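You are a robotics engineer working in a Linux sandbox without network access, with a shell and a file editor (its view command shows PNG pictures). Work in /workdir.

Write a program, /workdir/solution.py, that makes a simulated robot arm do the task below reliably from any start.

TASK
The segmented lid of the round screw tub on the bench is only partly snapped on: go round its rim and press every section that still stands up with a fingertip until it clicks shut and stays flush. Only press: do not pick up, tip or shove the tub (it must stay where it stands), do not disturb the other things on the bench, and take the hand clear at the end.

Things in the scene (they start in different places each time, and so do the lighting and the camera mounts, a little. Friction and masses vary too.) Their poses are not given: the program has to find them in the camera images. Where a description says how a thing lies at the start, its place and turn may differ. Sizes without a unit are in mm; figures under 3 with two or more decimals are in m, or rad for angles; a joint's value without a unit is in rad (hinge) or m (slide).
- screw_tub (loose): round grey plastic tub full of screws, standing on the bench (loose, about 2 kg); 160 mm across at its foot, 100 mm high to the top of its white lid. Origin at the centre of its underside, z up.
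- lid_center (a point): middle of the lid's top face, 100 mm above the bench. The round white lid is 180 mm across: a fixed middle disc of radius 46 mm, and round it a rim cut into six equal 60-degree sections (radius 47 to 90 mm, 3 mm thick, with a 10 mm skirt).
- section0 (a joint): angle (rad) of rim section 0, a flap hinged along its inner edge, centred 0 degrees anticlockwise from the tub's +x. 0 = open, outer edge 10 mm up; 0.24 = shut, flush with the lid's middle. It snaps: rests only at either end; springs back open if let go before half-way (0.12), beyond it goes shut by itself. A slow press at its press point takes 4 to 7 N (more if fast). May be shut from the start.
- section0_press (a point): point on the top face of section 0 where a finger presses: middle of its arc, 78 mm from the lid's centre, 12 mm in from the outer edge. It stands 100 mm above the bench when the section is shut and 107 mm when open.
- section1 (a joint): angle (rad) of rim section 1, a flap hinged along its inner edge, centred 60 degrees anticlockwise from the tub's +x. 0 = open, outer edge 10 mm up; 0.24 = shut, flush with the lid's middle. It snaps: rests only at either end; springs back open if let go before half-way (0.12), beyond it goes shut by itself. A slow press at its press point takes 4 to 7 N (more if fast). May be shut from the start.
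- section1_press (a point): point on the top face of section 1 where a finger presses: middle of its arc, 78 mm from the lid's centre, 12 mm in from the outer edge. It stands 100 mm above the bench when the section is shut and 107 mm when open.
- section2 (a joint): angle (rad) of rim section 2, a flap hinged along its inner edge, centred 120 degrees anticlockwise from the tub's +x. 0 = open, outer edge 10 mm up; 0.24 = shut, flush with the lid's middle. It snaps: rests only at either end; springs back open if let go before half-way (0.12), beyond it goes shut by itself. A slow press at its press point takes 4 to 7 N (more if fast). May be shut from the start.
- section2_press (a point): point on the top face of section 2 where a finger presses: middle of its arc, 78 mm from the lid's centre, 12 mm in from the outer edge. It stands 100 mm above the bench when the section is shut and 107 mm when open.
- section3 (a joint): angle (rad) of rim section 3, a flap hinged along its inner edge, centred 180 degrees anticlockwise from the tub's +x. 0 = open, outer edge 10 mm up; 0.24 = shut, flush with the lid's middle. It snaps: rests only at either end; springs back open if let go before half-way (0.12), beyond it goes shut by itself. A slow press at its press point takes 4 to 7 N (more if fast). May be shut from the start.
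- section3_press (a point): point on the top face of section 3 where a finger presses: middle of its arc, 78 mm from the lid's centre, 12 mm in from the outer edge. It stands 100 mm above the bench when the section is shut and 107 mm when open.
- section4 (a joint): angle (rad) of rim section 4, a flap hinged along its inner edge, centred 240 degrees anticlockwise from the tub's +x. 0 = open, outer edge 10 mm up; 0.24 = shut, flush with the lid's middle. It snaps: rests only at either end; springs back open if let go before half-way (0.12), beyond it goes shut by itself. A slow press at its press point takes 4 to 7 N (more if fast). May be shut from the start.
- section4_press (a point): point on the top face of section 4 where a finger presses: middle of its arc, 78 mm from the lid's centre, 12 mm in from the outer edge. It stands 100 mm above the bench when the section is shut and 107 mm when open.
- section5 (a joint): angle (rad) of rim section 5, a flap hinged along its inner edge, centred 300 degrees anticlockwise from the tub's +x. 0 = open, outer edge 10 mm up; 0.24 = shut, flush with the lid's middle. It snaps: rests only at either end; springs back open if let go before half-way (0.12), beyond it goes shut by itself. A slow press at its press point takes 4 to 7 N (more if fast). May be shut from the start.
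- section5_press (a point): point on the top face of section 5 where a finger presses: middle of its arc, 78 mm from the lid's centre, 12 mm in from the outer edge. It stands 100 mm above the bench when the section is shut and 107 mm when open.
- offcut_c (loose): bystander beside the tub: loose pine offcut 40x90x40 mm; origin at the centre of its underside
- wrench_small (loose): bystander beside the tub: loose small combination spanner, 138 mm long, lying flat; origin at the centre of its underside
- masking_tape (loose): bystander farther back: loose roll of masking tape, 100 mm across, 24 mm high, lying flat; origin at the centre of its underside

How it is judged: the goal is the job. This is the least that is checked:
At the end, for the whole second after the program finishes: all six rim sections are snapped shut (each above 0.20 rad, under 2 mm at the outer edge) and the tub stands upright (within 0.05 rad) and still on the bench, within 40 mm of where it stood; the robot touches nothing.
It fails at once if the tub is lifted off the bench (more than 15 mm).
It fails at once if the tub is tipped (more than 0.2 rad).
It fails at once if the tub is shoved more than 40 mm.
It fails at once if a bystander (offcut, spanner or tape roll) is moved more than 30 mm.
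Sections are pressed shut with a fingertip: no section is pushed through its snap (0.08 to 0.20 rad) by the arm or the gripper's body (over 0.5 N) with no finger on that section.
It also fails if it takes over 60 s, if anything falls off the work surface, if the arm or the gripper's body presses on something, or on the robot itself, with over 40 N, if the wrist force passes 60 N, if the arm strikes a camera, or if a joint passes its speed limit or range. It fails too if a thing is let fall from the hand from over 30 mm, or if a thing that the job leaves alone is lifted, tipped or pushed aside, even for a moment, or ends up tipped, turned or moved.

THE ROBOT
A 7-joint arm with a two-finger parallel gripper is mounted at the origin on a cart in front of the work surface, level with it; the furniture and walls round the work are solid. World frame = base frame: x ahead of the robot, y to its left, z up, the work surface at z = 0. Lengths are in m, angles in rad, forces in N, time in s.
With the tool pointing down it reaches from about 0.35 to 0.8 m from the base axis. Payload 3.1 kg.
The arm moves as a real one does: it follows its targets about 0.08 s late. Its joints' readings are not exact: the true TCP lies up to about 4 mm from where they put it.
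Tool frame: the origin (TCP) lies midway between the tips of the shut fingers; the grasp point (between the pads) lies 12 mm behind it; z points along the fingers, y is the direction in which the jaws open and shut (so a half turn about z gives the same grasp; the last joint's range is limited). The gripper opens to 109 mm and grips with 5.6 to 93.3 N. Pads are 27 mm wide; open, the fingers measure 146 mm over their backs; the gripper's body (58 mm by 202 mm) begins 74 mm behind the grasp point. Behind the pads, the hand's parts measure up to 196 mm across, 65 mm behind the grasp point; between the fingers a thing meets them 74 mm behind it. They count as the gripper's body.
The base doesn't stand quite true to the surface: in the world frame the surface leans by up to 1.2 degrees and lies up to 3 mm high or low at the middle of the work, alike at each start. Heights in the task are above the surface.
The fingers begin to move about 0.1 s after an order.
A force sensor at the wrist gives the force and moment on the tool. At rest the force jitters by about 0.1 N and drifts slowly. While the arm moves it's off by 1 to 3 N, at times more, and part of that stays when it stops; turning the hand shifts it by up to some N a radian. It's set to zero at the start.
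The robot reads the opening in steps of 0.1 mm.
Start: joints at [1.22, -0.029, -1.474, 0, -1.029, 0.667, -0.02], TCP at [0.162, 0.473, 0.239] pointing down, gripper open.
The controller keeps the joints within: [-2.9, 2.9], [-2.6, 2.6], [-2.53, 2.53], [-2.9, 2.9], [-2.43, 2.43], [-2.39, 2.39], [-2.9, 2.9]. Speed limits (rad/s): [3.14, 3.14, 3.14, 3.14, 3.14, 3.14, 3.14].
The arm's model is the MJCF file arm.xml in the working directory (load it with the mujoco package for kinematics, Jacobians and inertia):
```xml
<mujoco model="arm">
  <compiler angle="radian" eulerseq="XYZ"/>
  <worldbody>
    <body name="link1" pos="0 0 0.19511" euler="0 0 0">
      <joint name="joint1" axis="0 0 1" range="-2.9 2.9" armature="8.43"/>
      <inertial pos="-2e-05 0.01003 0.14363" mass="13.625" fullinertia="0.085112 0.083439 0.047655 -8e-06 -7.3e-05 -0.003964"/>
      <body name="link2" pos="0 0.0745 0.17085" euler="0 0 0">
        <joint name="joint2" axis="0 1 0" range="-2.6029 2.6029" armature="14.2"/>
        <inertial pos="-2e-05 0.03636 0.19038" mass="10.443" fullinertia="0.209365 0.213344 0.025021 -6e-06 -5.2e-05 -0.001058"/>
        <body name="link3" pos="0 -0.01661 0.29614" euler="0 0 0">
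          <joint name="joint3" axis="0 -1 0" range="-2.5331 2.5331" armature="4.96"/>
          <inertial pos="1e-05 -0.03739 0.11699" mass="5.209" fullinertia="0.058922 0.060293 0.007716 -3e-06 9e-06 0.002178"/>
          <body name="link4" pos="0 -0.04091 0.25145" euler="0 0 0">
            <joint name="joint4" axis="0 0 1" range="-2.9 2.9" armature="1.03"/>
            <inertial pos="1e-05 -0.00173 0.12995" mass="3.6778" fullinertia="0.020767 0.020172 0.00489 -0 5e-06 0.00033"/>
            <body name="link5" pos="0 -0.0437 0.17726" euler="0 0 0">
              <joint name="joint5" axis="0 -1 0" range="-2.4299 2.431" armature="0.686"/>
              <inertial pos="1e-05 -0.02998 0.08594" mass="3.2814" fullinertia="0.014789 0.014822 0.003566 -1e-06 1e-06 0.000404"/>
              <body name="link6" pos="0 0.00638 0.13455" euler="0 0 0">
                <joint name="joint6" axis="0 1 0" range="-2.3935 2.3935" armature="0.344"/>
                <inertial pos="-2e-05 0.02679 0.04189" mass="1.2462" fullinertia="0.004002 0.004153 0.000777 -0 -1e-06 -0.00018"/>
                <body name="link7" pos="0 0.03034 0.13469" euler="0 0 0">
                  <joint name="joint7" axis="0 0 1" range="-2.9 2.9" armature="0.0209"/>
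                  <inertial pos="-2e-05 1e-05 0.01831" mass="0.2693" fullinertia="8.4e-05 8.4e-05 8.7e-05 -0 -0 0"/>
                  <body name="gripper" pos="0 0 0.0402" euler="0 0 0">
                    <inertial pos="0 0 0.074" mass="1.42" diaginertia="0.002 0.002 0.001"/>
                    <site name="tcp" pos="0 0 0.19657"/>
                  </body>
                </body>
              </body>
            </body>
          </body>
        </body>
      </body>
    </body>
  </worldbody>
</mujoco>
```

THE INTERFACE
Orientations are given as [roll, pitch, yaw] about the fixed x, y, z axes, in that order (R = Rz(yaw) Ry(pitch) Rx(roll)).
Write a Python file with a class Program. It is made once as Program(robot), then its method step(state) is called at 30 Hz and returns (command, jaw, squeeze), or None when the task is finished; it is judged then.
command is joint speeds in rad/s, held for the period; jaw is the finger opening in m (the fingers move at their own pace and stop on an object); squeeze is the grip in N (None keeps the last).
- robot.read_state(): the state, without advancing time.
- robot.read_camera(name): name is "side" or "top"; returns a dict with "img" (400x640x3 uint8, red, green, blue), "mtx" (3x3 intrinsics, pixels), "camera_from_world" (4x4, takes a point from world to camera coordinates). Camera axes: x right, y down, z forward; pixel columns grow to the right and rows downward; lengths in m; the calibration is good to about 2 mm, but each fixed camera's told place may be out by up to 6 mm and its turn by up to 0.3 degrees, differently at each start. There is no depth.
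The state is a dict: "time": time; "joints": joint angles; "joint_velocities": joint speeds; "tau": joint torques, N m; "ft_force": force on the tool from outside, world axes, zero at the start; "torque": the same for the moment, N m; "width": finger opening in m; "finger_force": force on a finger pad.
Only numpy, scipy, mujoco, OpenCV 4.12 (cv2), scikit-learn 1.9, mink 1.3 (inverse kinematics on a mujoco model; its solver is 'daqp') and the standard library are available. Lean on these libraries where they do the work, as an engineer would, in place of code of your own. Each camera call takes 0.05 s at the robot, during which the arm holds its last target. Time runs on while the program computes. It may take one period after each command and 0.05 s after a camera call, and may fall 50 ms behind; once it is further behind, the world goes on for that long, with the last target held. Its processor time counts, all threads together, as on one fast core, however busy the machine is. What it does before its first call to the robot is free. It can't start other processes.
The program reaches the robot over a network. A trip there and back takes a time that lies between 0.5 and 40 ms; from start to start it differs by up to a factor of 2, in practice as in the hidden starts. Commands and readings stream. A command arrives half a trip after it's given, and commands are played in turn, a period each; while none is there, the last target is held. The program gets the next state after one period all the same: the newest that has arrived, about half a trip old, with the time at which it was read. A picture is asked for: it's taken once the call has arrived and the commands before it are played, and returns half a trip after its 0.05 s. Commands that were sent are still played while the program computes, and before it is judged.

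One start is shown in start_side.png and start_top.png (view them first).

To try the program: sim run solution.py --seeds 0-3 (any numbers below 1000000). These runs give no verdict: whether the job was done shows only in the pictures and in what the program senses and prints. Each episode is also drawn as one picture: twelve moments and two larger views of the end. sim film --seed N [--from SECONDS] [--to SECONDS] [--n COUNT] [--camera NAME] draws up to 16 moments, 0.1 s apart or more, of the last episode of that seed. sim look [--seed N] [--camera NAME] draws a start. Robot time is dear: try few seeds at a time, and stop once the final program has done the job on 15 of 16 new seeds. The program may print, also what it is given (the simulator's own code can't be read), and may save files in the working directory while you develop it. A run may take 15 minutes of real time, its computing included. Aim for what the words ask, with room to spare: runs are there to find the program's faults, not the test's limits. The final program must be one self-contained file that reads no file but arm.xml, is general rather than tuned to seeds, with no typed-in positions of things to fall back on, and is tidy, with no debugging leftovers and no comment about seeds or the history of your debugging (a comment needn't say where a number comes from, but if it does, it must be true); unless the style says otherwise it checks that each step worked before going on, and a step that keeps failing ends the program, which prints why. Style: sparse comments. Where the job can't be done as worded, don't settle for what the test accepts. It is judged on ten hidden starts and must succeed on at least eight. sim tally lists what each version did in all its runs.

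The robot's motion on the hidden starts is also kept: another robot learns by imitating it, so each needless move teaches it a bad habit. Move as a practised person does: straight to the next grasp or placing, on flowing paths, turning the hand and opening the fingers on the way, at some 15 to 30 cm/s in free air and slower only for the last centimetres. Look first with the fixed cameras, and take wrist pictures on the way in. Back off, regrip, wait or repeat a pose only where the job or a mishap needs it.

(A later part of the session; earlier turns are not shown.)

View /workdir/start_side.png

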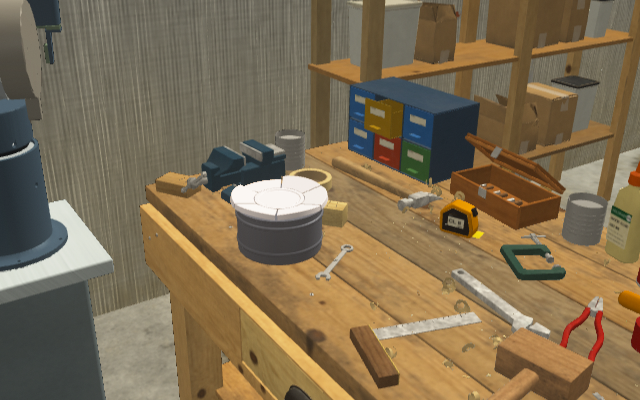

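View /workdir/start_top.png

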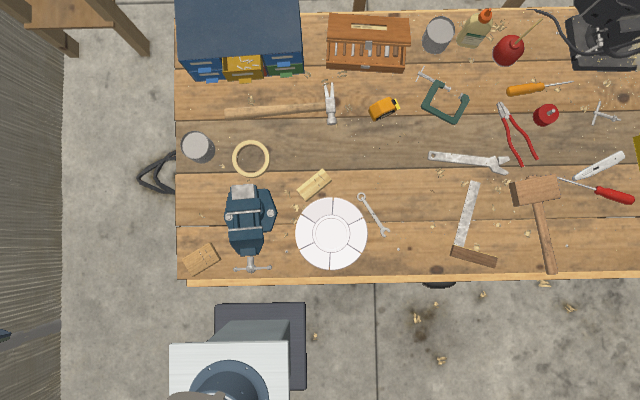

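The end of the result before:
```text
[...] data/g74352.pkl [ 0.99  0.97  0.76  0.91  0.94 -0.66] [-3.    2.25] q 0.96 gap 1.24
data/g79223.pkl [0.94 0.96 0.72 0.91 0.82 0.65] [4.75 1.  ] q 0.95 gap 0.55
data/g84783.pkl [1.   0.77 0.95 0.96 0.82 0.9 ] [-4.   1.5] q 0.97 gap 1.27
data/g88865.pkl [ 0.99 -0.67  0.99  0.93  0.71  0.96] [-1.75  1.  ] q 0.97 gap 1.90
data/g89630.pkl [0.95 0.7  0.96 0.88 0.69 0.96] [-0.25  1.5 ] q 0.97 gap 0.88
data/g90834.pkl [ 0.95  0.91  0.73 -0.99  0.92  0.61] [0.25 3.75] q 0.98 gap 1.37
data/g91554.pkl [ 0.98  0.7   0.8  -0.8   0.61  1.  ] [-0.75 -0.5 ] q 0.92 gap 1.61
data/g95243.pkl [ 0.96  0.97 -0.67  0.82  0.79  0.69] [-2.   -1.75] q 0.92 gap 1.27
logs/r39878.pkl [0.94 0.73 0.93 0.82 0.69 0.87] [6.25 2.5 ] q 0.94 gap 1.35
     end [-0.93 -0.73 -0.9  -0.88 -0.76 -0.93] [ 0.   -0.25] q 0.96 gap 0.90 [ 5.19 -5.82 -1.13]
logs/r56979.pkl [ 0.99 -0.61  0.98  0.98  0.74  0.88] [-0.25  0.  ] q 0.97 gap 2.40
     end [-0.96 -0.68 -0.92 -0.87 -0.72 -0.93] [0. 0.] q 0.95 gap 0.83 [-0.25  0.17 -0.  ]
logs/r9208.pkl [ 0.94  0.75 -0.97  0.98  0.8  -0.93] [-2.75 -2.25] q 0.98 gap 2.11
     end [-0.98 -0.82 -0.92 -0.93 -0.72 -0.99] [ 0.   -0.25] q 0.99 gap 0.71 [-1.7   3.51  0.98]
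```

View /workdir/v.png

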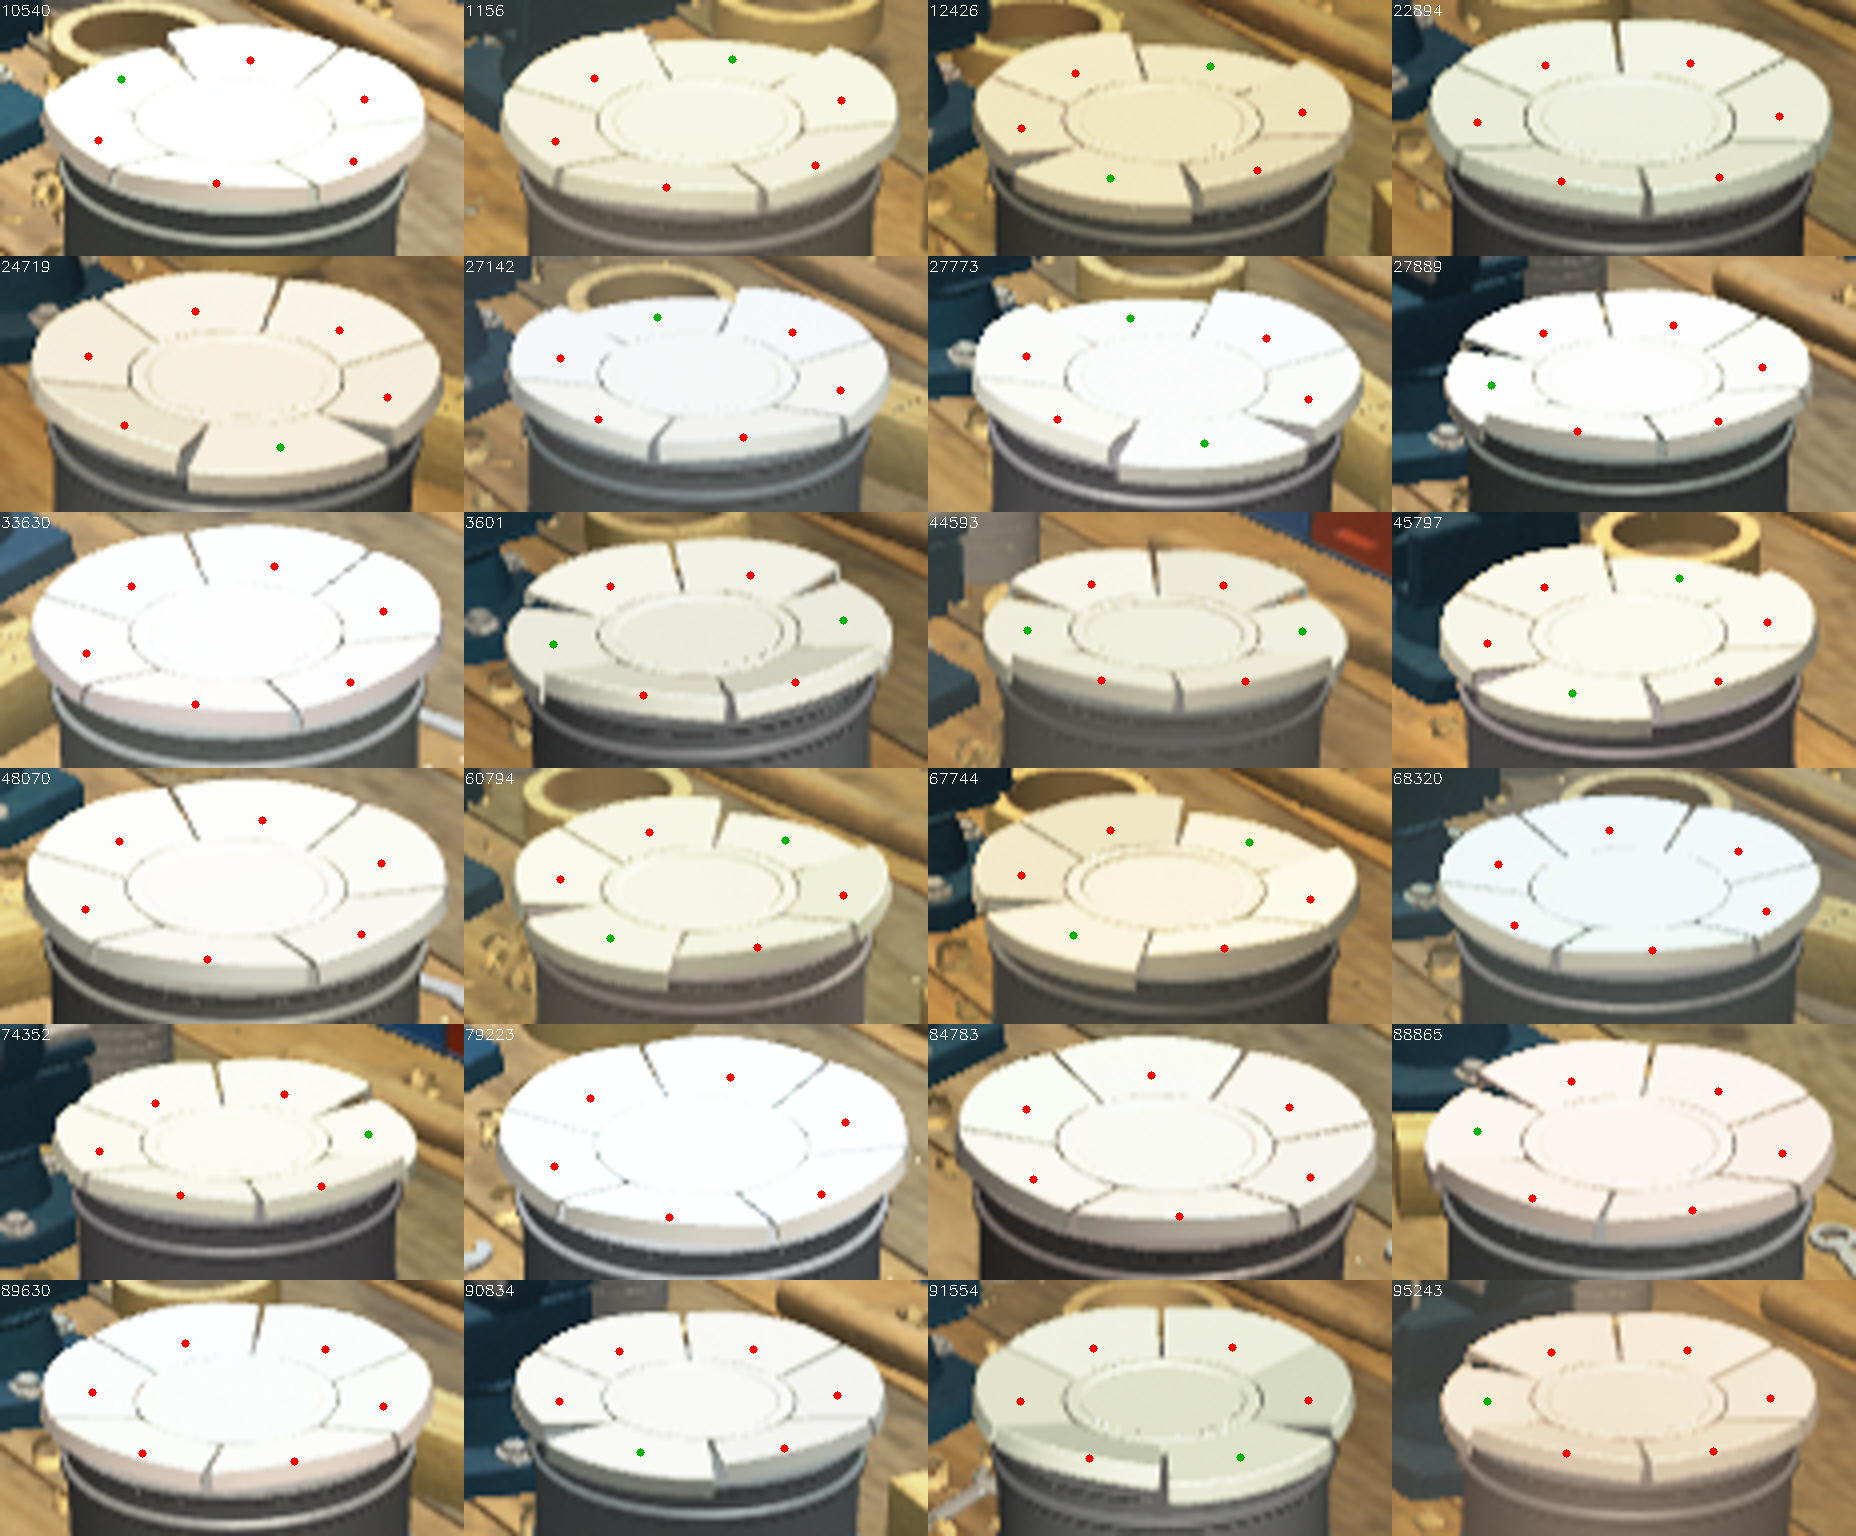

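```bash
cd /workdir; sim run solution.py --seeds 100-103
```

```text
seed 100: ran (10.46 s)
  peaks (forces smoothed over 0.04 s; joint_speed as a share of its limit): {'wrist_N': 8.12, 'joint_speed': 0.21}
  printed:
    standing up: [0, 2, 3, 5]
    section 0: clicked, 5.0 N, touched at 107.1 mm
    section 5: clicked, 3.2 N, touched at 110.0 mm
    section 3: clicked, 2.7 N, touched at 110.2 mm
    section 2: clicked, 3.9 N, touched at 110.1 mm
    all six sections are seen flush
seed 101: ran (12.74 s)
  peaks (forces smoothed over 0.04 s; joint_speed as a share of its limit): {'wrist_N': 8.25, 'joint_speed': 0.22}
  printed:
    standing up: [0, 1, 2, 3, 4, 5]
    section 1: clicked, 4.2 N, touched at 110.0 mm
    section 0: clicked, 3.7 N, touched at 109.6 mm
    section 5: clicked, 3.3 N, touched at 110.2 mm
    section 4: clicked, 3.4 N, touched at 111.1 mm
    section 3: clicked, 4.0 N, touched at 111.4 mm
    section 2: clicked, 2.5 N, touched at 110.0 mm
    all six sections are seen flush
seed 102: ran (11.73 s)
  peaks (forces smoothed over 0.04 s; joint_speed as a share of its limit): {'wrist_N': 6.31, 'joint_speed': 0.24}
  printed:
    standing up: [0, 1, 2, 3, 4]
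    section 0: clicked, 3.6 N, touched at 109.8 mm
    section 1: clicked, 3.4 N, touched at 109.9 mm
    section 2: clicked, 6.0 N, touched at 109.2 mm
    section 3: clicked, 4.5 N, touched at 111.7 mm
    section 4: clicked, 4.4 N, touched at 111.4 mm
    all six sections are seen flush
seed 103: ran (12.77 s)
  peaks (forces smoothed over 0.04 s; joint_speed as a share of its limit): {'wrist_N': 7.76, 'joint_speed': 0.24}
  printed:
    standing up: [0, 1, 2, 3, 4, 5]
    section 1: clicked, 4.4 N, touched at 109.8 mm
    section 0: clicked, 4.2 N, touched at 110.3 mm
    section 5: clicked, 4.2 N, touched at 110.0 mm
    section 4: clicked, 4.5 N, touched at 110.2 mm
    section 3: clicked, 4.4 N, touched at 110.5 mm
    section 2: clicked, 3.5 N, touched at 110.7 mm
    all six sections are seen flush
seed 100 drawn, picture: /workdir/pics/film_40_100.png
seed 101 drawn, picture: /workdir/pics/film_40_101.png
seed 102 drawn, picture: /workdir/pics/film_40_102.png
seed 103 drawn, picture: /workdir/pics/film_40_103.png
4 run
```

View /workdir/pics/film_40_101.png

```bash
cd /workdir; cat solution.py; sim film --seed 100 --from 2.4 --to 6.2 --n 16
```

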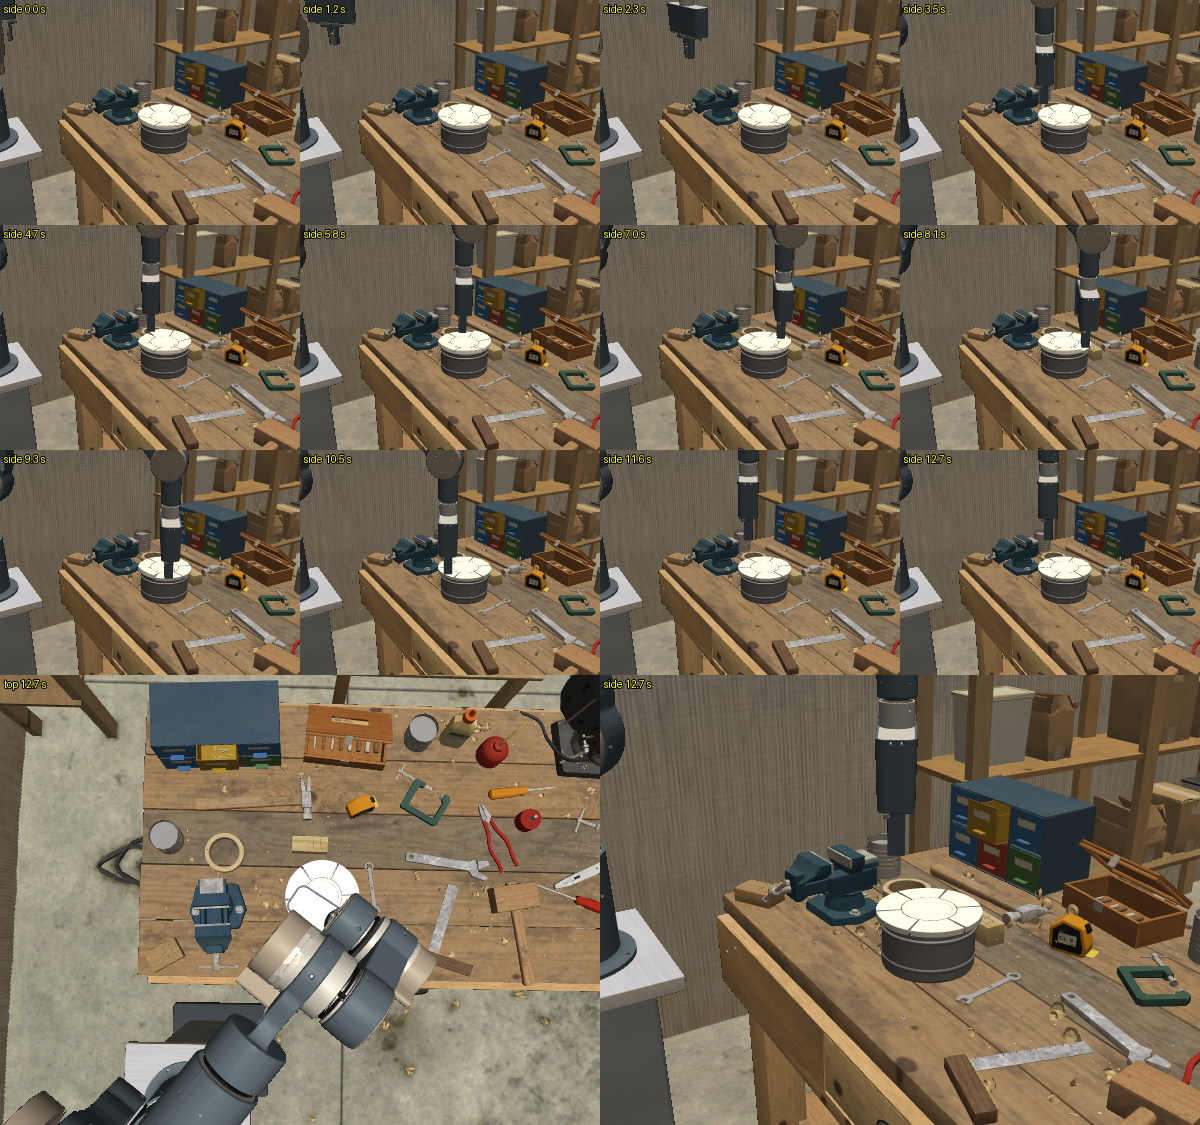

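```text
"""Press the raised sections of the tub's lid shut with the closed fingertips.

The top camera gives the lid's centre and seams, the side camera tells which sections
stand up. Each press ends on the felt click, and a last side picture checks the rim.
"""
import cv2
import mink
import mujoco
import numpy as np
from scipy.interpolate import BPoly
from scipy.ndimage import gaussian_filter1d, map_coordinates, median_filter
from scipy.optimize import least_squares

DT = 1 / 30
UP = np.array([0.0, 0.0, 1.0])
START_JOINTS = np.array([1.22, -0.029, -1.474, 0.0, -1.029, 0.667, -0.02])

LID_HEIGHT = 0.100
LID_RADIUS = 0.090
HINGE_RADIUS = 0.047
SKIRT = 0.010
OPEN_TILT = 0.24
OPEN_RISE = 0.010
SECTIONS = 6
SECTOR = 2 * np.pi / SECTIONS

PRESS_RADIUS = 0.072  # a little inside the press point, so the whole fingertip is on the section
TRAVEL_SPEED = 0.28
PRESS_SPEED = 0.028
ACCELERATION = 0.7
MAX_JOINT_SPEED = 2.0
TOUCH_FORCE = 1.5
SOLID_FORCE = 12.0
COLLISION_FORCE = 25.0
CLICK_TRAVEL = 0.002
CLEARANCE = 0.12
SQUEEZE = 20.0
ROUNDS = 2


class Failure(Exception):
    pass


def radial(angle):
    return np.stack([np.cos(angle), np.sin(angle), np.zeros_like(angle)], -1)


class View:
    """One picture, reduced to its whiteness (the darkest colour channel)."""

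    def __init__(self, shot):
        self.white = shot["img"].min(axis=2).astype(np.float32)
        self.matrix = shot["mtx"] @ shot["camera_from_world"][:3]
        self.eye = np.linalg.inv(shot["camera_from_world"])[:3, 3]

    def project(self, points):
        h = points @ self.matrix[:, :3].T + self.matrix[:, 3]
        return h[..., :2] / h[..., 2:]

    def at_pixels(self, pixels):
        return map_coordinates(self.white, [pixels[..., 1], pixels[..., 0]], order=1, mode="nearest")

    def at_points(self, points):
        return self.at_pixels(self.project(points))


def find_lid(top):
    """Centre of the white disc within the arm's reach."""
    cell = 0.005
    x, y = np.meshgrid(np.arange(0.1, 0.95, cell), np.arange(-0.95, 0.95, cell), indexing="ij")
    grid = np.stack([x, y, np.full_like(x, LID_HEIGHT)], -1)
    span = np.arange(-22, 23) * cell
    r = np.hypot(*np.meshgrid(span, span))
    inside = r < LID_RADIUS - cell
    around = (r > LID_RADIUS + cell) & (r < span[-1])
    contrast = cv2.filter2D(top.at_points(grid), -1, inside / inside.sum() - around / around.sum())
    reach = np.hypot(x, y)
    contrast[(reach < 0.3) | (reach > 0.85)] = 0
    if contrast.max() < 40:
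        raise Failure("no white lid in the top picture")
    centre = grid.reshape(-1, 3)[contrast.argmax()]

    rays = radial(np.linspace(0, 2 * np.pi, 120, endpoint=False))
    radii = np.arange(LID_RADIUS - 0.012, LID_RADIUS + 0.012, 0.0005)
    profiles = top.at_points(centre + rays[:, None] * radii[:, None])
    edge = radii[gaussian_filter1d(profiles, 2, axis=1, order=1).argmin(axis=1)]
    rim = (centre + rays * edge[:, None])[:, :2]
    fit = least_squares(lambda c: np.linalg.norm(rim - c[:2], axis=1) - c[2],
                        [*centre[:2], LID_RADIUS], loss="soft_l1", f_scale=0.001)
    if abs(fit.x[2] - LID_RADIUS) > 0.005 or np.median(np.abs(fit.fun)) > 0.002:
        raise Failure("the white patch in the top picture is not the lid")
    return np.array([*fit.x[:2], LID_HEIGHT])


def find_sections(top, centre):
    """Bearings of the sections' middles, from the dark seams between them."""
    angles = np.radians(np.arange(0, 360, 0.5))
    radii = np.linspace(HINGE_RADIUS + 0.006, LID_RADIUS - 0.006, 16)
    ring = top.at_points(centre + radial(angles)[:, None] * radii[:, None]).mean(axis=1)
    darkness = (median_filter(ring, 31, mode="wrap") - ring).reshape(SECTIONS, -1).mean(axis=0)
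    darkness = gaussian_filter1d(darkness, 1.5, mode="wrap")
    if darkness.max() < 4:
        raise Failure("the lid's seams cannot be seen")
    return angles[darkness.argmax()] + SECTOR * (np.arange(SECTIONS) + 0.5)


def section_edge(centre, bearing, tilt, drop):
    """Points along a section's outer edge, `drop` below its top face."""
    spread = np.linspace(-0.43, 0.43, 15) * SECTOR
    out, along = radial(bearing), radial(bearing + np.pi / 2)
    arm = np.cos(tilt) * out + np.sin(tilt) * UP
    normal = np.cos(tilt) * UP - np.sin(tilt) * out
    return (centre + HINGE_RADIUS * out - drop * normal
            + np.outer(LID_RADIUS * np.cos(spread) - HINGE_RADIUS, arm)
            + np.outer(LID_RADIUS * np.sin(spread), along))


def across(side, points, shifts, offsets):
    """Whiteness at pixel offsets outwards from a curve, indexed [offset, shift, point]."""
    pixels = side.project(points)
    tangent = np.gradient(pixels, axis=0)
    normal = tangent[:, ::-1] * [-1, 1] / np.linalg.norm(tangent, axis=1, keepdims=True)
    return side.at_pixels(pixels + np.multiply.outer(offsets, normal)[:, None] + shifts[:, None])


def ramp(value, low, high):
    return np.clip((value - low) / (high - low), 0, 1)


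def section_match(side, centre, bearing, shifts):
    """Per shift, 0 to 1: how well one section fits the side picture when shut, and when raised."""
    def level(points):
        return side.at_pixels(side.project(points) + shifts[:, None]) + 1

    rim = section_edge(centre, bearing, 0, 0)
    disc = level(centre + (rim - centre) / 3).max(axis=1, keepdims=True)
    wall = level(centre + 0.88 * (rim - centre) - 0.04 * UP)
    face, edge, skirt = [], [], []
    for tilt in (0, OPEN_TILT):
        inner, outer = across(side, section_edge(centre, bearing, tilt, 0), shifts, [-1.8, 1.0]) / disc
        face.append(ramp(inner, 0.8, 0.93))
        edge.append(np.tanh(np.maximum(inner - outer, 0) / 0.15))
        # The skirt faces the same way as the tub's wall, so it is the brighter in any light.
        skirt.append(ramp(level(section_edge(centre, bearing, tilt, 0.55 * SKIRT)) / wall, 1.2, 1.55))
    near = np.sum((rim - centre)[:, :2] * (side.eye - rim)[:, :2], axis=1) > 0
    shut = face[0] * np.where(near, skirt[0] * (0.6 + 0.4 * edge[0]), edge[0])
    raised = np.maximum(face[1] * edge[1], near * 0.8 * skirt[1] * (1 - skirt[0]))
    return shut.mean(axis=1), raised.mean(axis=1)


def hinge_match(side, centre, shifts):
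    """Per shift, the darkness of the groove round the fixed disc."""
    circle = centre + (HINGE_RADIUS - 0.0005) * radial(np.linspace(0, 2 * np.pi, 60))
    inner, groove, outer = across(side, circle, shifts, [-1.5, 0, 1.5])
    return np.tanh(np.maximum(np.minimum(inner, outer) - groove, 0) / 20).mean(axis=1)


def read_rim(side, centre, bearings, pixel, search):
    """Per section, the evidence that it stands up (positive) or is shut; and the lid centre's pixel."""
    shift = pixel - side.project(centre)
    for half, pitch in ((search, 1.0), (1.0, 0.25)):
        steps = np.arange(-half, half + pitch / 2, pitch)
        shifts = shift + np.stack(np.meshgrid(steps, steps), -1).reshape(-1, 2)
        match = np.stack([section_match(side, centre, b, shifts) for b in bearings], axis=1)
        best = np.argmax(match.max(axis=0).sum(axis=0) + 2 * hinge_match(side, centre, shifts))
        shift = shifts[best]
    shut, raised = match[..., best]
    if np.maximum(shut, raised).mean() < 0.45:
        raise Failure("the lid's outline is not where it should be in the side picture")
    return raised - shut, side.project(centre) + shift


def triangulate(views, pixels, guess):
    """Lid centre from both cameras and its known height, each weighted by its uncertainty."""
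    def residuals(p):
        seen = [(view.project(p) - pixel) / 2.5 for view, pixel in zip(views, pixels)]
        return np.concatenate([*seen, [(p[2] - LID_HEIGHT) / 0.003]])
    return least_squares(residuals, guess, x_scale=0.001).x


def round_the_rim(spots, sections, hand):
    """The sections in the order round the rim that makes the shortest way."""
    orders = [np.roll(sections, k)[::sense] for k in range(len(sections)) for sense in (1, -1)]
    return min(orders, key=lambda o: np.linalg.norm(np.diff([hand, *spots[o]], axis=0), axis=1).sum())


def timed_curve(controls, end_speed):
    """One point per period along a Bezier curve, and the share of the way done at each."""
    curve = BPoly(np.array(controls)[:, None], [0, 1])
    u = np.linspace(0, 1, 300)
    d1, d2 = curve(u, 1), curve(u, 2)
    curvature = np.linalg.norm(np.cross(d1, d2), axis=1) / np.linalg.norm(d1, axis=1) ** 3
    steps = np.linalg.norm(np.diff(curve(u), axis=0), axis=1)
    way = np.r_[0, np.cumsum(steps)]
    limit = np.minimum(TRAVEL_SPEED ** 2, ACCELERATION / (curvature + 1e-6))
    limit[[0, -1]] = 0, end_speed ** 2
    speed = np.sqrt(np.min(limit + 2 * ACCELERATION * np.abs(way[:, None] - way), axis=1))
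    times = np.r_[0, np.cumsum(2 * steps / (speed[1:] + speed[:-1]))]
    ticks = np.linspace(0, times[-1], int(np.ceil(times[-1] / DT)) + 1)[1:]
    return zip(curve(np.interp(ticks, times, u)), np.interp(ticks, times, way) / way[-1])


class Program:
    def __init__(self, robot):
        self.robot = robot
        model = mujoco.MjModel.from_xml_path("arm.xml")
        self.measured = mink.Configuration(model)
        self.commanded = mink.Configuration(model, START_JOINTS)
        self.tool_task = mink.FrameTask("tcp", "site", position_cost=1.0, orientation_cost=0.5)
        self.posture_task = mink.PostureTask(model, cost=0.01)
        self.posture_task.set_target(START_JOINTS)
        self.limits = [mink.ConfigurationLimit(model),
                       mink.VelocityLimit(model, {model.joint(j).name: MAX_JOINT_SPEED for j in range(model.njnt)})]
        pose = self.commanded.get_transform_frame_to_world("tcp", "site")
        self.target = pose.translation()
        self.yaw = pose.rotation().compute_yaw_radians()
        self.state = None
        self.force_zero = np.zeros(3)
        self.script = self.run()

    def step(self, state):
        self.state = state
        speeds = next(self.script, None)
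        return None if speeds is None else (speeds, 0.0, SQUEEZE)

    def tip(self):
        self.measured.update(self.state["joints"])
        return self.measured.get_transform_frame_to_world("tcp", "site").translation()

    def force(self):
        return self.state["ft_force"] - self.force_zero

    def steer(self, target, yaw):
        """Joint speeds that take the downward-pointing tool to the target in one period."""
        self.target, self.yaw = target, yaw
        self.tool_task.set_target(
            mink.SE3.from_rotation_and_translation(mink.SO3.from_rpy_radians(np.pi, 0, yaw), target))
        speeds = mink.solve_ik(self.commanded, [self.tool_task, self.posture_task], DT, "daqp",
                               damping=1e-6, limits=self.limits)
        self.commanded.integrate_inplace(speeds, DT)
        return speeds

    def approach(self, via, hover, yaw):
        """Flow down to just above a section, re-zeroing the force sensor on the way."""
        start_yaw, forces = self.yaw, []
        for point, share in timed_curve([self.target, *via, hover], PRESS_SPEED):
            yield self.steer(point, start_yaw + share * (yaw - start_yaw))
            forces.append(self.state["ft_force"])
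            if share > 0.3 and np.linalg.norm(self.force()) > COLLISION_FORCE:
                raise Failure("the hand ran into something on its way to the lid")
        self.force_zero = np.median(forces[len(forces) // 3:], axis=0)

    def press(self, section, floor):
        """Push down until the section gives way; return the height of first touch if it clicked."""
        touch, peak = None, 0.0
        while self.target[2] > floor:
            yield self.steer(self.target - PRESS_SPEED * DT * UP, self.yaw)
            force, height = self.force()[2], self.tip()[2]
            if force > SOLID_FORCE:
                print(f"section {section}: pressed down to a solid stop, no click felt")
                return None
            if touch is None:
                if force > TOUCH_FORCE:
                    touch, peak = height, force
                continue
            peak = max(peak, force)
            if force < 0.45 * peak:
                if touch - height > CLICK_TRAVEL:
                    print(f"section {section}: clicked, {peak:.1f} N, touched at {touch * 1000:.1f} mm")
                    return touch
                touch = None
        raise Failure(f"the finger met nothing where section {section} should be")

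    def press_round(self, spots, sections):
        """Press the given sections one after another, hopping between them."""
        first, *others = round_the_rim(spots, sections, self.target)
        middle = spots.mean(axis=0)
        floor = middle[2] - 0.015
        hover = spots[first] + (OPEN_RISE + 0.010) * UP
        # The hand turns with the base, so the wrist stays still.
        turn = np.arctan2(middle[1], middle[0]) - np.arctan2(self.target[1], self.target[0])
        swing = (self.target + hover) / 2 * (1 + abs(turn) / 4)
        swing[2] = self.target[2]
        yield from self.approach([swing, hover + CLEARANCE * UP], hover, self.yaw + turn)
        touch = yield from self.press(first, floor)
        for section in others:
            hover = np.r_[spots[section, :2], hover[2] if touch is None else touch + 0.006]
            arch = hover[2] + 0.018
            yield from self.approach([np.r_[self.target[:2], arch], np.r_[hover[:2], arch]], hover, self.yaw)
            touch = yield from self.press(section, floor)

    def withdraw(self):
        rise = LID_HEIGHT + CLEARANCE - self.target[2]
        if rise > 0.001:
            for point, _ in timed_curve([self.target, self.target + rise * UP], 0):
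                yield self.steer(point, self.yaw)
            for _ in range(3):
                yield self.steer(self.target, self.yaw)

    def shut_lid(self):
        top, side = View(self.robot.read_camera("top")), View(self.robot.read_camera("side"))
        centre = find_lid(top)
        bearings = find_sections(top, centre)
        raised, pixel = read_rim(side, centre, bearings, side.project(centre), search=13)
        centre = triangulate([top, side], [top.project(centre), pixel], centre)
        spots = centre + PRESS_RADIUS * radial(bearings)
        standing = np.flatnonzero(raised > -0.1)  # a doubtful section gets pressed too
        if standing.size == 0:  # a wholly open rim can pass for a flush one, so feel each section
            standing = np.arange(SECTIONS)
        for _ in range(ROUNDS):
            print("standing up:", standing.tolist())
            yield from self.press_round(spots, standing)
            yield from self.withdraw()
            side = View(self.robot.read_camera("side"))
            raised, _ = read_rim(side, centre, bearings, pixel, search=1)
            standing = np.flatnonzero(raised > 0)
            if standing.size == 0:
                print("all six sections are seen flush")
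                return
        raise Failure(f"sections {standing.tolist()} still stand up after {ROUNDS} rounds")

    def run(self):
        try:
            yield from self.shut_lid()
        except Failure as failure:
            print("giving up:", failure)
            yield from self.withdraw()
picture: /workdir/pics/part_0_100.png
```

View /workdir/pics/part_0_100.png

```bash
cd /workdir; python - <<'E'
import pickle,glob,numpy as np
src=open('solution.py').read().replace("    if darkness.max() < 4:","    D.append(darkness.max())\n    if darkness.max() < 4:").replace("    if contrast.max() < 40:","    C.append(contrast.max())\n    if contrast.max() < 40:").replace("    return np.array([*fit.x[:2]","    R.append((fit.x[2],np.median(abs(fit.fun))))\n    return np.array([*fit.x[:2]")
D=[];C=[];R=[];P=[];exec(src)
for f in glob.glob('data/g*'):
    t=View(pickle.load(open(f,'rb'))['top']); c=find_lid(t); find_sections(t,c);P.append(c)
print(np.sort(D).round(1),min(C),np.min(R,0),np.max(R,0),np.min(P,0),np.max(P,0))
L,S=pickle.load(open('logs/r39878.pkl','rb')); print((L[(L[:,0]<3.6)&(L[:,5]<.15)][::3,4:7]*1e3).round())
E
```

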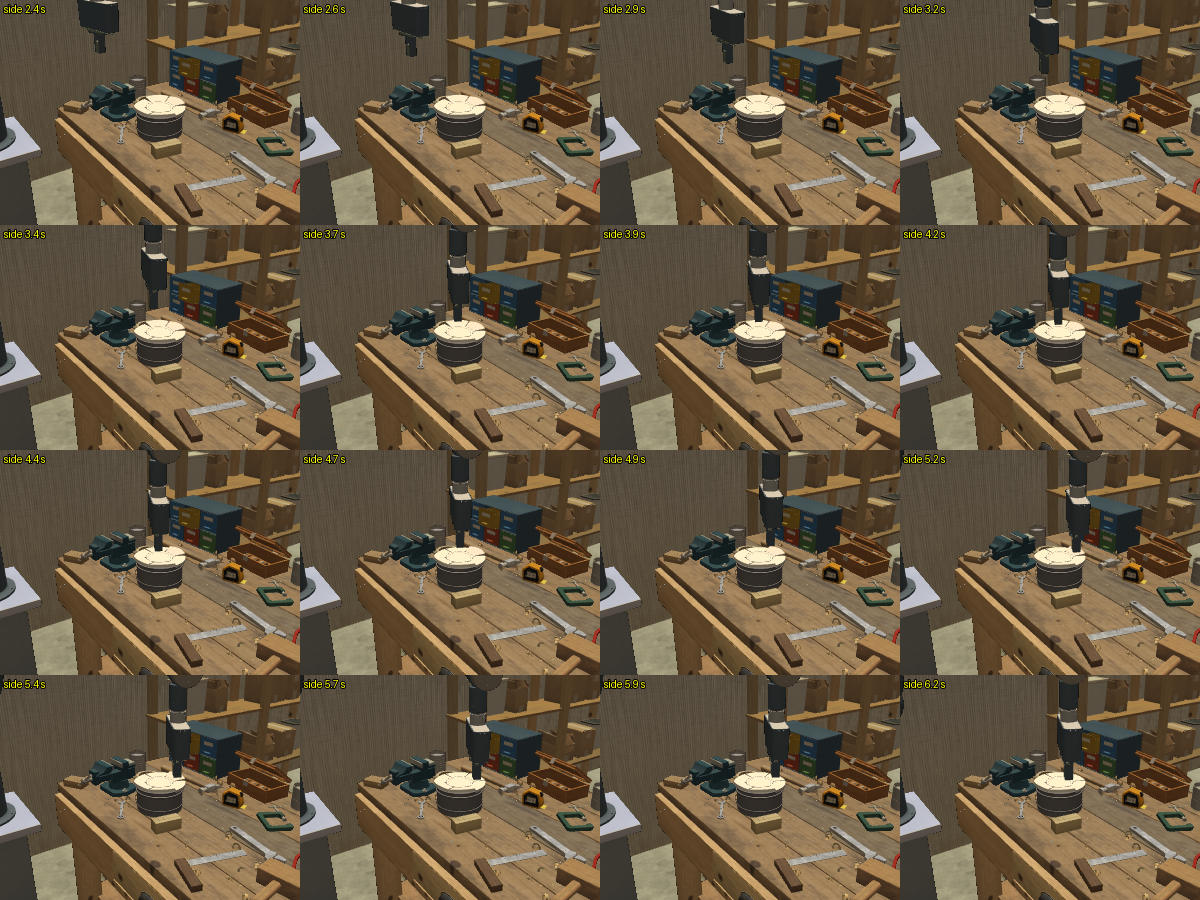

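```text
[12.8 14.1 17.  20.3 24.4 26.1 27.8 28.3 28.9 31.4 31.9 33.1 33.4 33.5
 33.7 33.9 34.1 34.4 34.5 36.  38.5 39.1 39.3 41.7 42.7 44.5 45.2 45.9
 48.3 50.2 51.3 55.6] 106.209854 [0.08937934 0.00022873] [0.09054151 0.00043892] [ 0.43302075 -0.42074749  0.1       ] [ 0.55937298 -0.24813926  0.1       ]
[[ 398.  147.  234.]
 [ 409.  121.  231.]
 [ 419.   95.  229.]
 [ 429.   70.  227.]
 [ 438.   43.  224.]
 [ 446.   17.  221.]
 [ 454.   -9.  217.]
 [ 461.  -36.  212.]
 [ 467.  -62.  206.]
 [ 473.  -89.  199.]
 [ 477. -114.  189.]
 [ 481. -139.  178.]
 [ 484. -162.  162.]
 [ 485. -177.  145.]
 [ 485. -181.  129.]
 [ 485. -181.  119.]
 [ 486. -181.  117.]]
```

```bash
cd /workdir; sim run solution.py --seeds 104-115; sim tally; python - <<'E'
import cv2,glob,numpy as np
fs=sorted(glob.glob('pics/film_*_1[01][0-9].png'),key=lambda f:f[-7:]); T=[]
for f in fs:
    im=cv2.resize(cv2.imread(f)[830:1030,800:1080],None,fx=1.7,fy=1.7,interpolation=cv2.INTER_CUBIC); cv2.putText(im,f[-7:-4],(3,20),0,.7,(0,255,255),2); T.append(im)
cv2.imwrite('v.png',np.vstack([np.hstack(T[i:i+4]) for i in range(0,16,4)]))
E
```

View /workdir/v.png

```text
seed 104: ran (12.84 s)
  peaks (forces smoothed over 0.04 s; joint_speed as a share of its limit): {'wrist_N': 9.85, 'joint_speed': 0.23}
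  printed:
    standing up: [0, 1, 2, 3, 4, 5]
    section 1: clicked, 4.6 N, touched at 110.4 mm
    section 0: clicked, 3.3 N, touched at 110.0 mm
    section 5: clicked, 4.4 N, touched at 110.8 mm
    section 4: clicked, 4.1 N, touched at 112.2 mm
    section 3: clicked, 3.4 N, touched at 111.6 mm
    section 2: clicked, 3.2 N, touched at 110.9 mm
    all six sections are seen flush
seed 105: ran (11.67 s)
  peaks (forces smoothed over 0.04 s; joint_speed as a share of its limit): {'wrist_N': 4.82, 'joint_speed': 0.25}
  printed:
    standing up: [0, 1, 2, 3, 5]
    section 1: clicked, 4.3 N, touched at 109.2 mm
    section 2: clicked, 4.1 N, touched at 111.3 mm
    section 3: clicked, 4.2 N, touched at 111.9 mm
    section 5: clicked, 3.0 N, touched at 110.7 mm
    section 0: clicked, 3.4 N, touched at 110.8 mm
    all six sections are seen flush
seed 106: ran (11.67 s)
  peaks (forces smoothed over 0.04 s; joint_speed as a share of its limit): {'wrist_N': 5.97, 'joint_speed': 0.22}
  printed:
    standing up: [1, 2, 3, 4, 5]
    section 1: clicked, 4.6 N, touched at 110.1 mm
    section 2: clicked, 3.7 N, touched at 111.2 mm
    section 3: clicked, 4.2 N, touched at 111.6 mm
    section 4: clicked, 3.6 N, touched at 111.8 mm
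    section 5: clicked, 3.9 N, touched at 111.0 mm
    all six sections are seen flush
seed 107: ran (12.46 s)
  peaks (forces smoothed over 0.04 s; joint_speed as a share of its limit): {'wrist_N': 5.18, 'joint_speed': 0.23}
  printed:
    standing up: [0, 1, 2, 3, 4, 5]
    section 1: clicked, 4.4 N, touched at 109.8 mm
    section 0: clicked, 5.3 N, touched at 108.6 mm
    section 5: clicked, 4.9 N, touched at 108.9 mm
    section 4: clicked, 3.7 N, touched at 110.5 mm
    section 3: clicked, 3.6 N, touched at 110.6 mm
    section 2: clicked, 3.3 N, touched at 110.5 mm
    all six sections are seen flush
seed 108: ran (12.81 s)
  peaks (forces smoothed over 0.04 s; joint_speed as a share of its limit): {'wrist_N': 4.7, 'joint_speed': 0.22}
  printed:
    standing up: [0, 1, 2, 3, 4, 5]
    section 1: clicked, 4.6 N, touched at 109.2 mm
    section 2: clicked, 4.6 N, touched at 109.5 mm
    section 3: clicked, 4.2 N, touched at 111.8 mm
    section 4: clicked, 2.6 N, touched at 111.4 mm
    section 5: clicked, 3.4 N, touched at 110.2 mm
    section 0: clicked, 3.8 N, touched at 109.6 mm
    all six sections are seen flush
seed 109: ran (11.51 s)
  peaks (forces smoothed over 0.04 s; joint_speed as a share of its limit): {'wrist_N': 5.09, 'joint_speed': 0.24}
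  printed:
    standing up: [1, 2, 3, 4, 5]
    section 1: clicked, 4.4 N, touched at 109.0 mm
    section 2: clicked, 4.1 N, touched at 110.9 mm
    section 3: clicked, 4.4 N, touched at 111.4 mm
    section 4: clicked, 3.8 N, touched at 111.9 mm
    section 5: clicked, 3.3 N, touched at 110.6 mm
    all six sections are seen flush
seed 110: ran (11.54 s)
  peaks (forces smoothed over 0.04 s; joint_speed as a share of its limit): {'wrist_N': 5.19, 'joint_speed': 0.24}
  printed:
    standing up: [0, 1, 2, 4, 5]
    section 0: clicked, 3.8 N, touched at 108.7 mm
    section 5: clicked, 4.3 N, touched at 109.9 mm
    section 4: clicked, 3.5 N, touched at 110.2 mm
    section 2: clicked, 3.4 N, touched at 110.6 mm
    section 1: clicked, 3.6 N, touched at 108.8 mm
    all six sections are seen flush
seed 111: ran (11.57 s)
  peaks (forces smoothed over 0.04 s; joint_speed as a share of its limit): {'wrist_N': 4.73, 'joint_speed': 0.22}
  printed:
    standing up: [0, 1, 2, 3, 5]
    section 1: clicked, 4.1 N, touched at 108.9 mm
    section 0: clicked, 3.9 N, touched at 108.9 mm
    section 5: clicked, 3.1 N, touched at 110.1 mm
    section 3: clicked, 4.5 N, touched at 111.1 mm
    section 2: clicked, 4.4 N, touched at 110.8 mm
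    all six sections are seen flush
seed 112: ran (11.17 s)
  peaks (forces smoothed over 0.04 s; joint_speed as a share of its limit): {'wrist_N': 4.54, 'joint_speed': 0.25}
  printed:
    standing up: [0, 1, 2, 4, 5]
    section 2: clicked, 4.7 N, touched at 108.6 mm
    section 1: clicked, 4.0 N, touched at 109.5 mm
    section 0: clicked, 3.5 N, touched at 109.9 mm
    section 5: clicked, 2.5 N, touched at 110.1 mm
    section 4: clicked, 4.0 N, touched at 111.2 mm
    all six sections are seen flush
seed 113: ran (10.36 s)
  peaks (forces smoothed over 0.04 s; joint_speed as a share of its limit): {'wrist_N': 5.06, 'joint_speed': 0.24}
  printed:
    standing up: [0, 2, 3, 5]
    section 0: clicked, 4.3 N, touched at 109.5 mm
    section 5: clicked, 4.1 N, touched at 110.1 mm
    section 3: clicked, 3.3 N, touched at 111.5 mm
    section 2: clicked, 3.2 N, touched at 111.4 mm
    all six sections are seen flush
seed 114: ran (11.81 s)
  peaks (forces smoothed over 0.04 s; joint_speed as a share of its limit): {'wrist_N': 5.45, 'joint_speed': 0.26}
  printed:
    standing up: [1, 2, 3, 4, 5]
    section 1: clicked, 4.9 N, touched at 109.9 mm
    section 2: clicked, 4.1 N, touched at 111.9 mm
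    section 3: clicked, 3.8 N, touched at 112.5 mm
    section 4: clicked, 3.4 N, touched at 111.9 mm
    section 5: clicked, 3.7 N, touched at 111.0 mm
    all six sections are seen flush
seed 115: ran (10.37 s)
  peaks (forces smoothed over 0.04 s; joint_speed as a share of its limit): {'wrist_N': 5.25, 'joint_speed': 0.27}
  printed:
    standing up: [1, 2, 4, 5]
    section 1: clicked, 4.1 N, touched at 108.7 mm
    section 2: clicked, 4.0 N, touched at 111.2 mm
    section 4: clicked, 3.8 N, touched at 111.2 mm
    section 5: clicked, 3.8 N, touched at 110.3 mm
    all six sections are seen flush
seed 104 drawn, picture: /workdir/pics/film_52_104.png
seed 105 drawn, picture: /workdir/pics/film_52_105.png
seed 106 drawn, picture: /workdir/pics/film_52_106.png
seed 107 drawn, picture: /workdir/pics/film_52_107.png
seed 108 drawn, picture: /workdir/pics/film_52_108.png
seed 109 drawn, picture: /workdir/pics/film_52_109.png
seed 110 drawn, picture: /workdir/pics/film_52_110.png
seed 111 drawn, picture: /workdir/pics/film_52_111.png
seed 112 drawn, picture: /workdir/pics/film_52_112.png
seed 113 drawn, picture: /workdir/pics/film_52_113.png
seed 114 drawn, picture: /workdir/pics/film_52_114.png
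seed 115 drawn, picture: /workdir/pics/film_52_115.png
12 run
version 1, grab.py: 8 runs, on seeds 0-7; peak wrist force 0 N, highest fall 0 mm, largest shift of a thing to be left alone 0 mm
version 2, exp.py: 1 runs, on seeds 0; peak wrist force 24 N, highest fall 0 mm, largest shift of a thing to be left alone 0 mm
version 3, dev.py: 3 runs, on seeds 1-3; peak wrist force 30 N, highest fall 0 mm, largest shift of a thing to be left alone 0 mm
version 4, grab.py: 24 runs, on seeds 10-33; peak wrist force 0 N, highest fall 0 mm, largest shift of a thing to be left alone 0 mm
version 5, solution.py as it stands: 16 runs, on seeds 100-115; peak wrist force 10 N, highest fall 0 mm, largest shift of a thing to be left alone 0 mm
```

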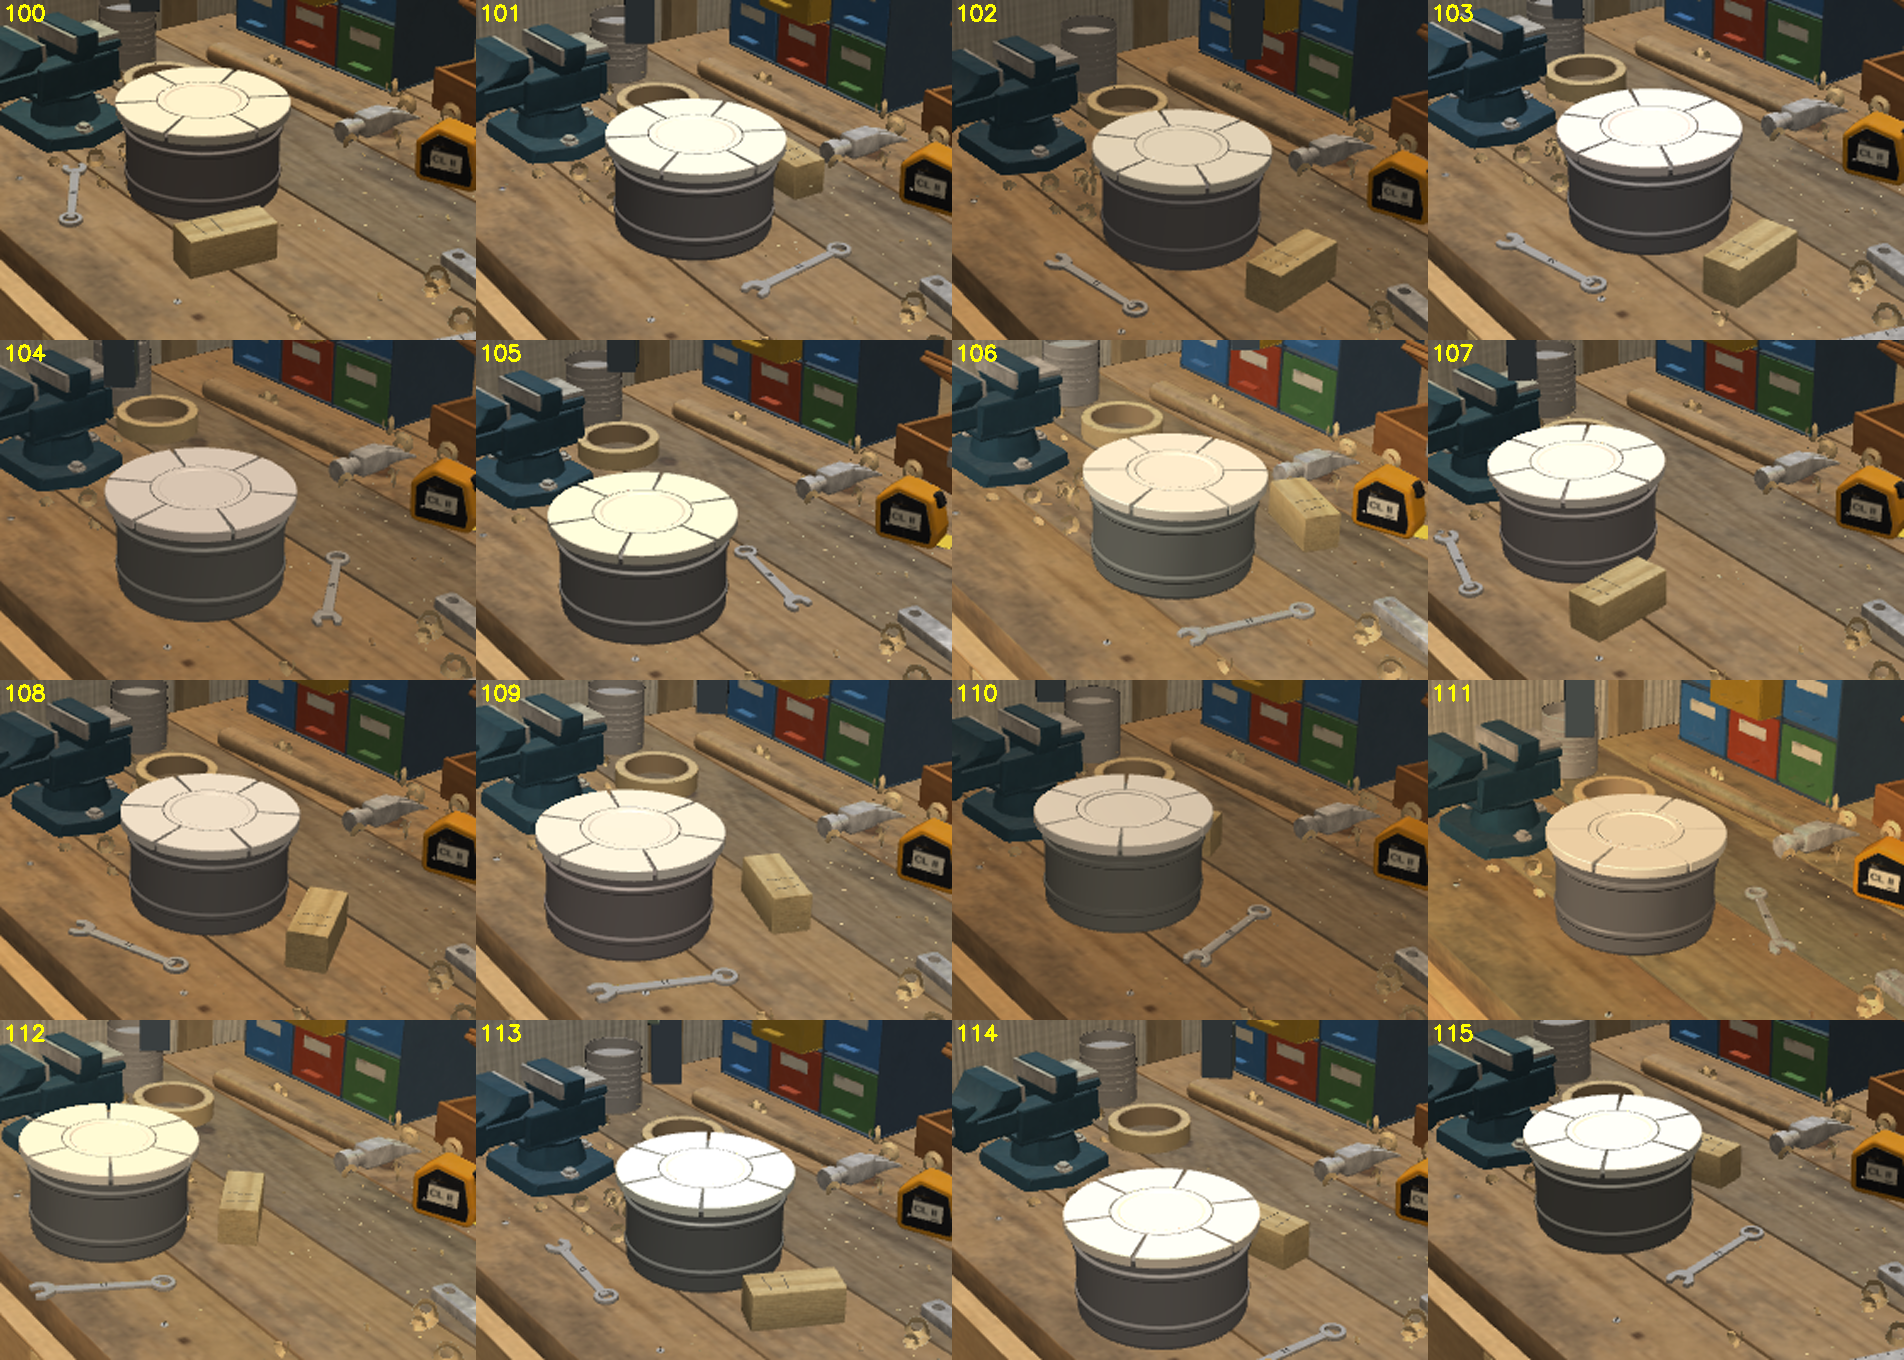

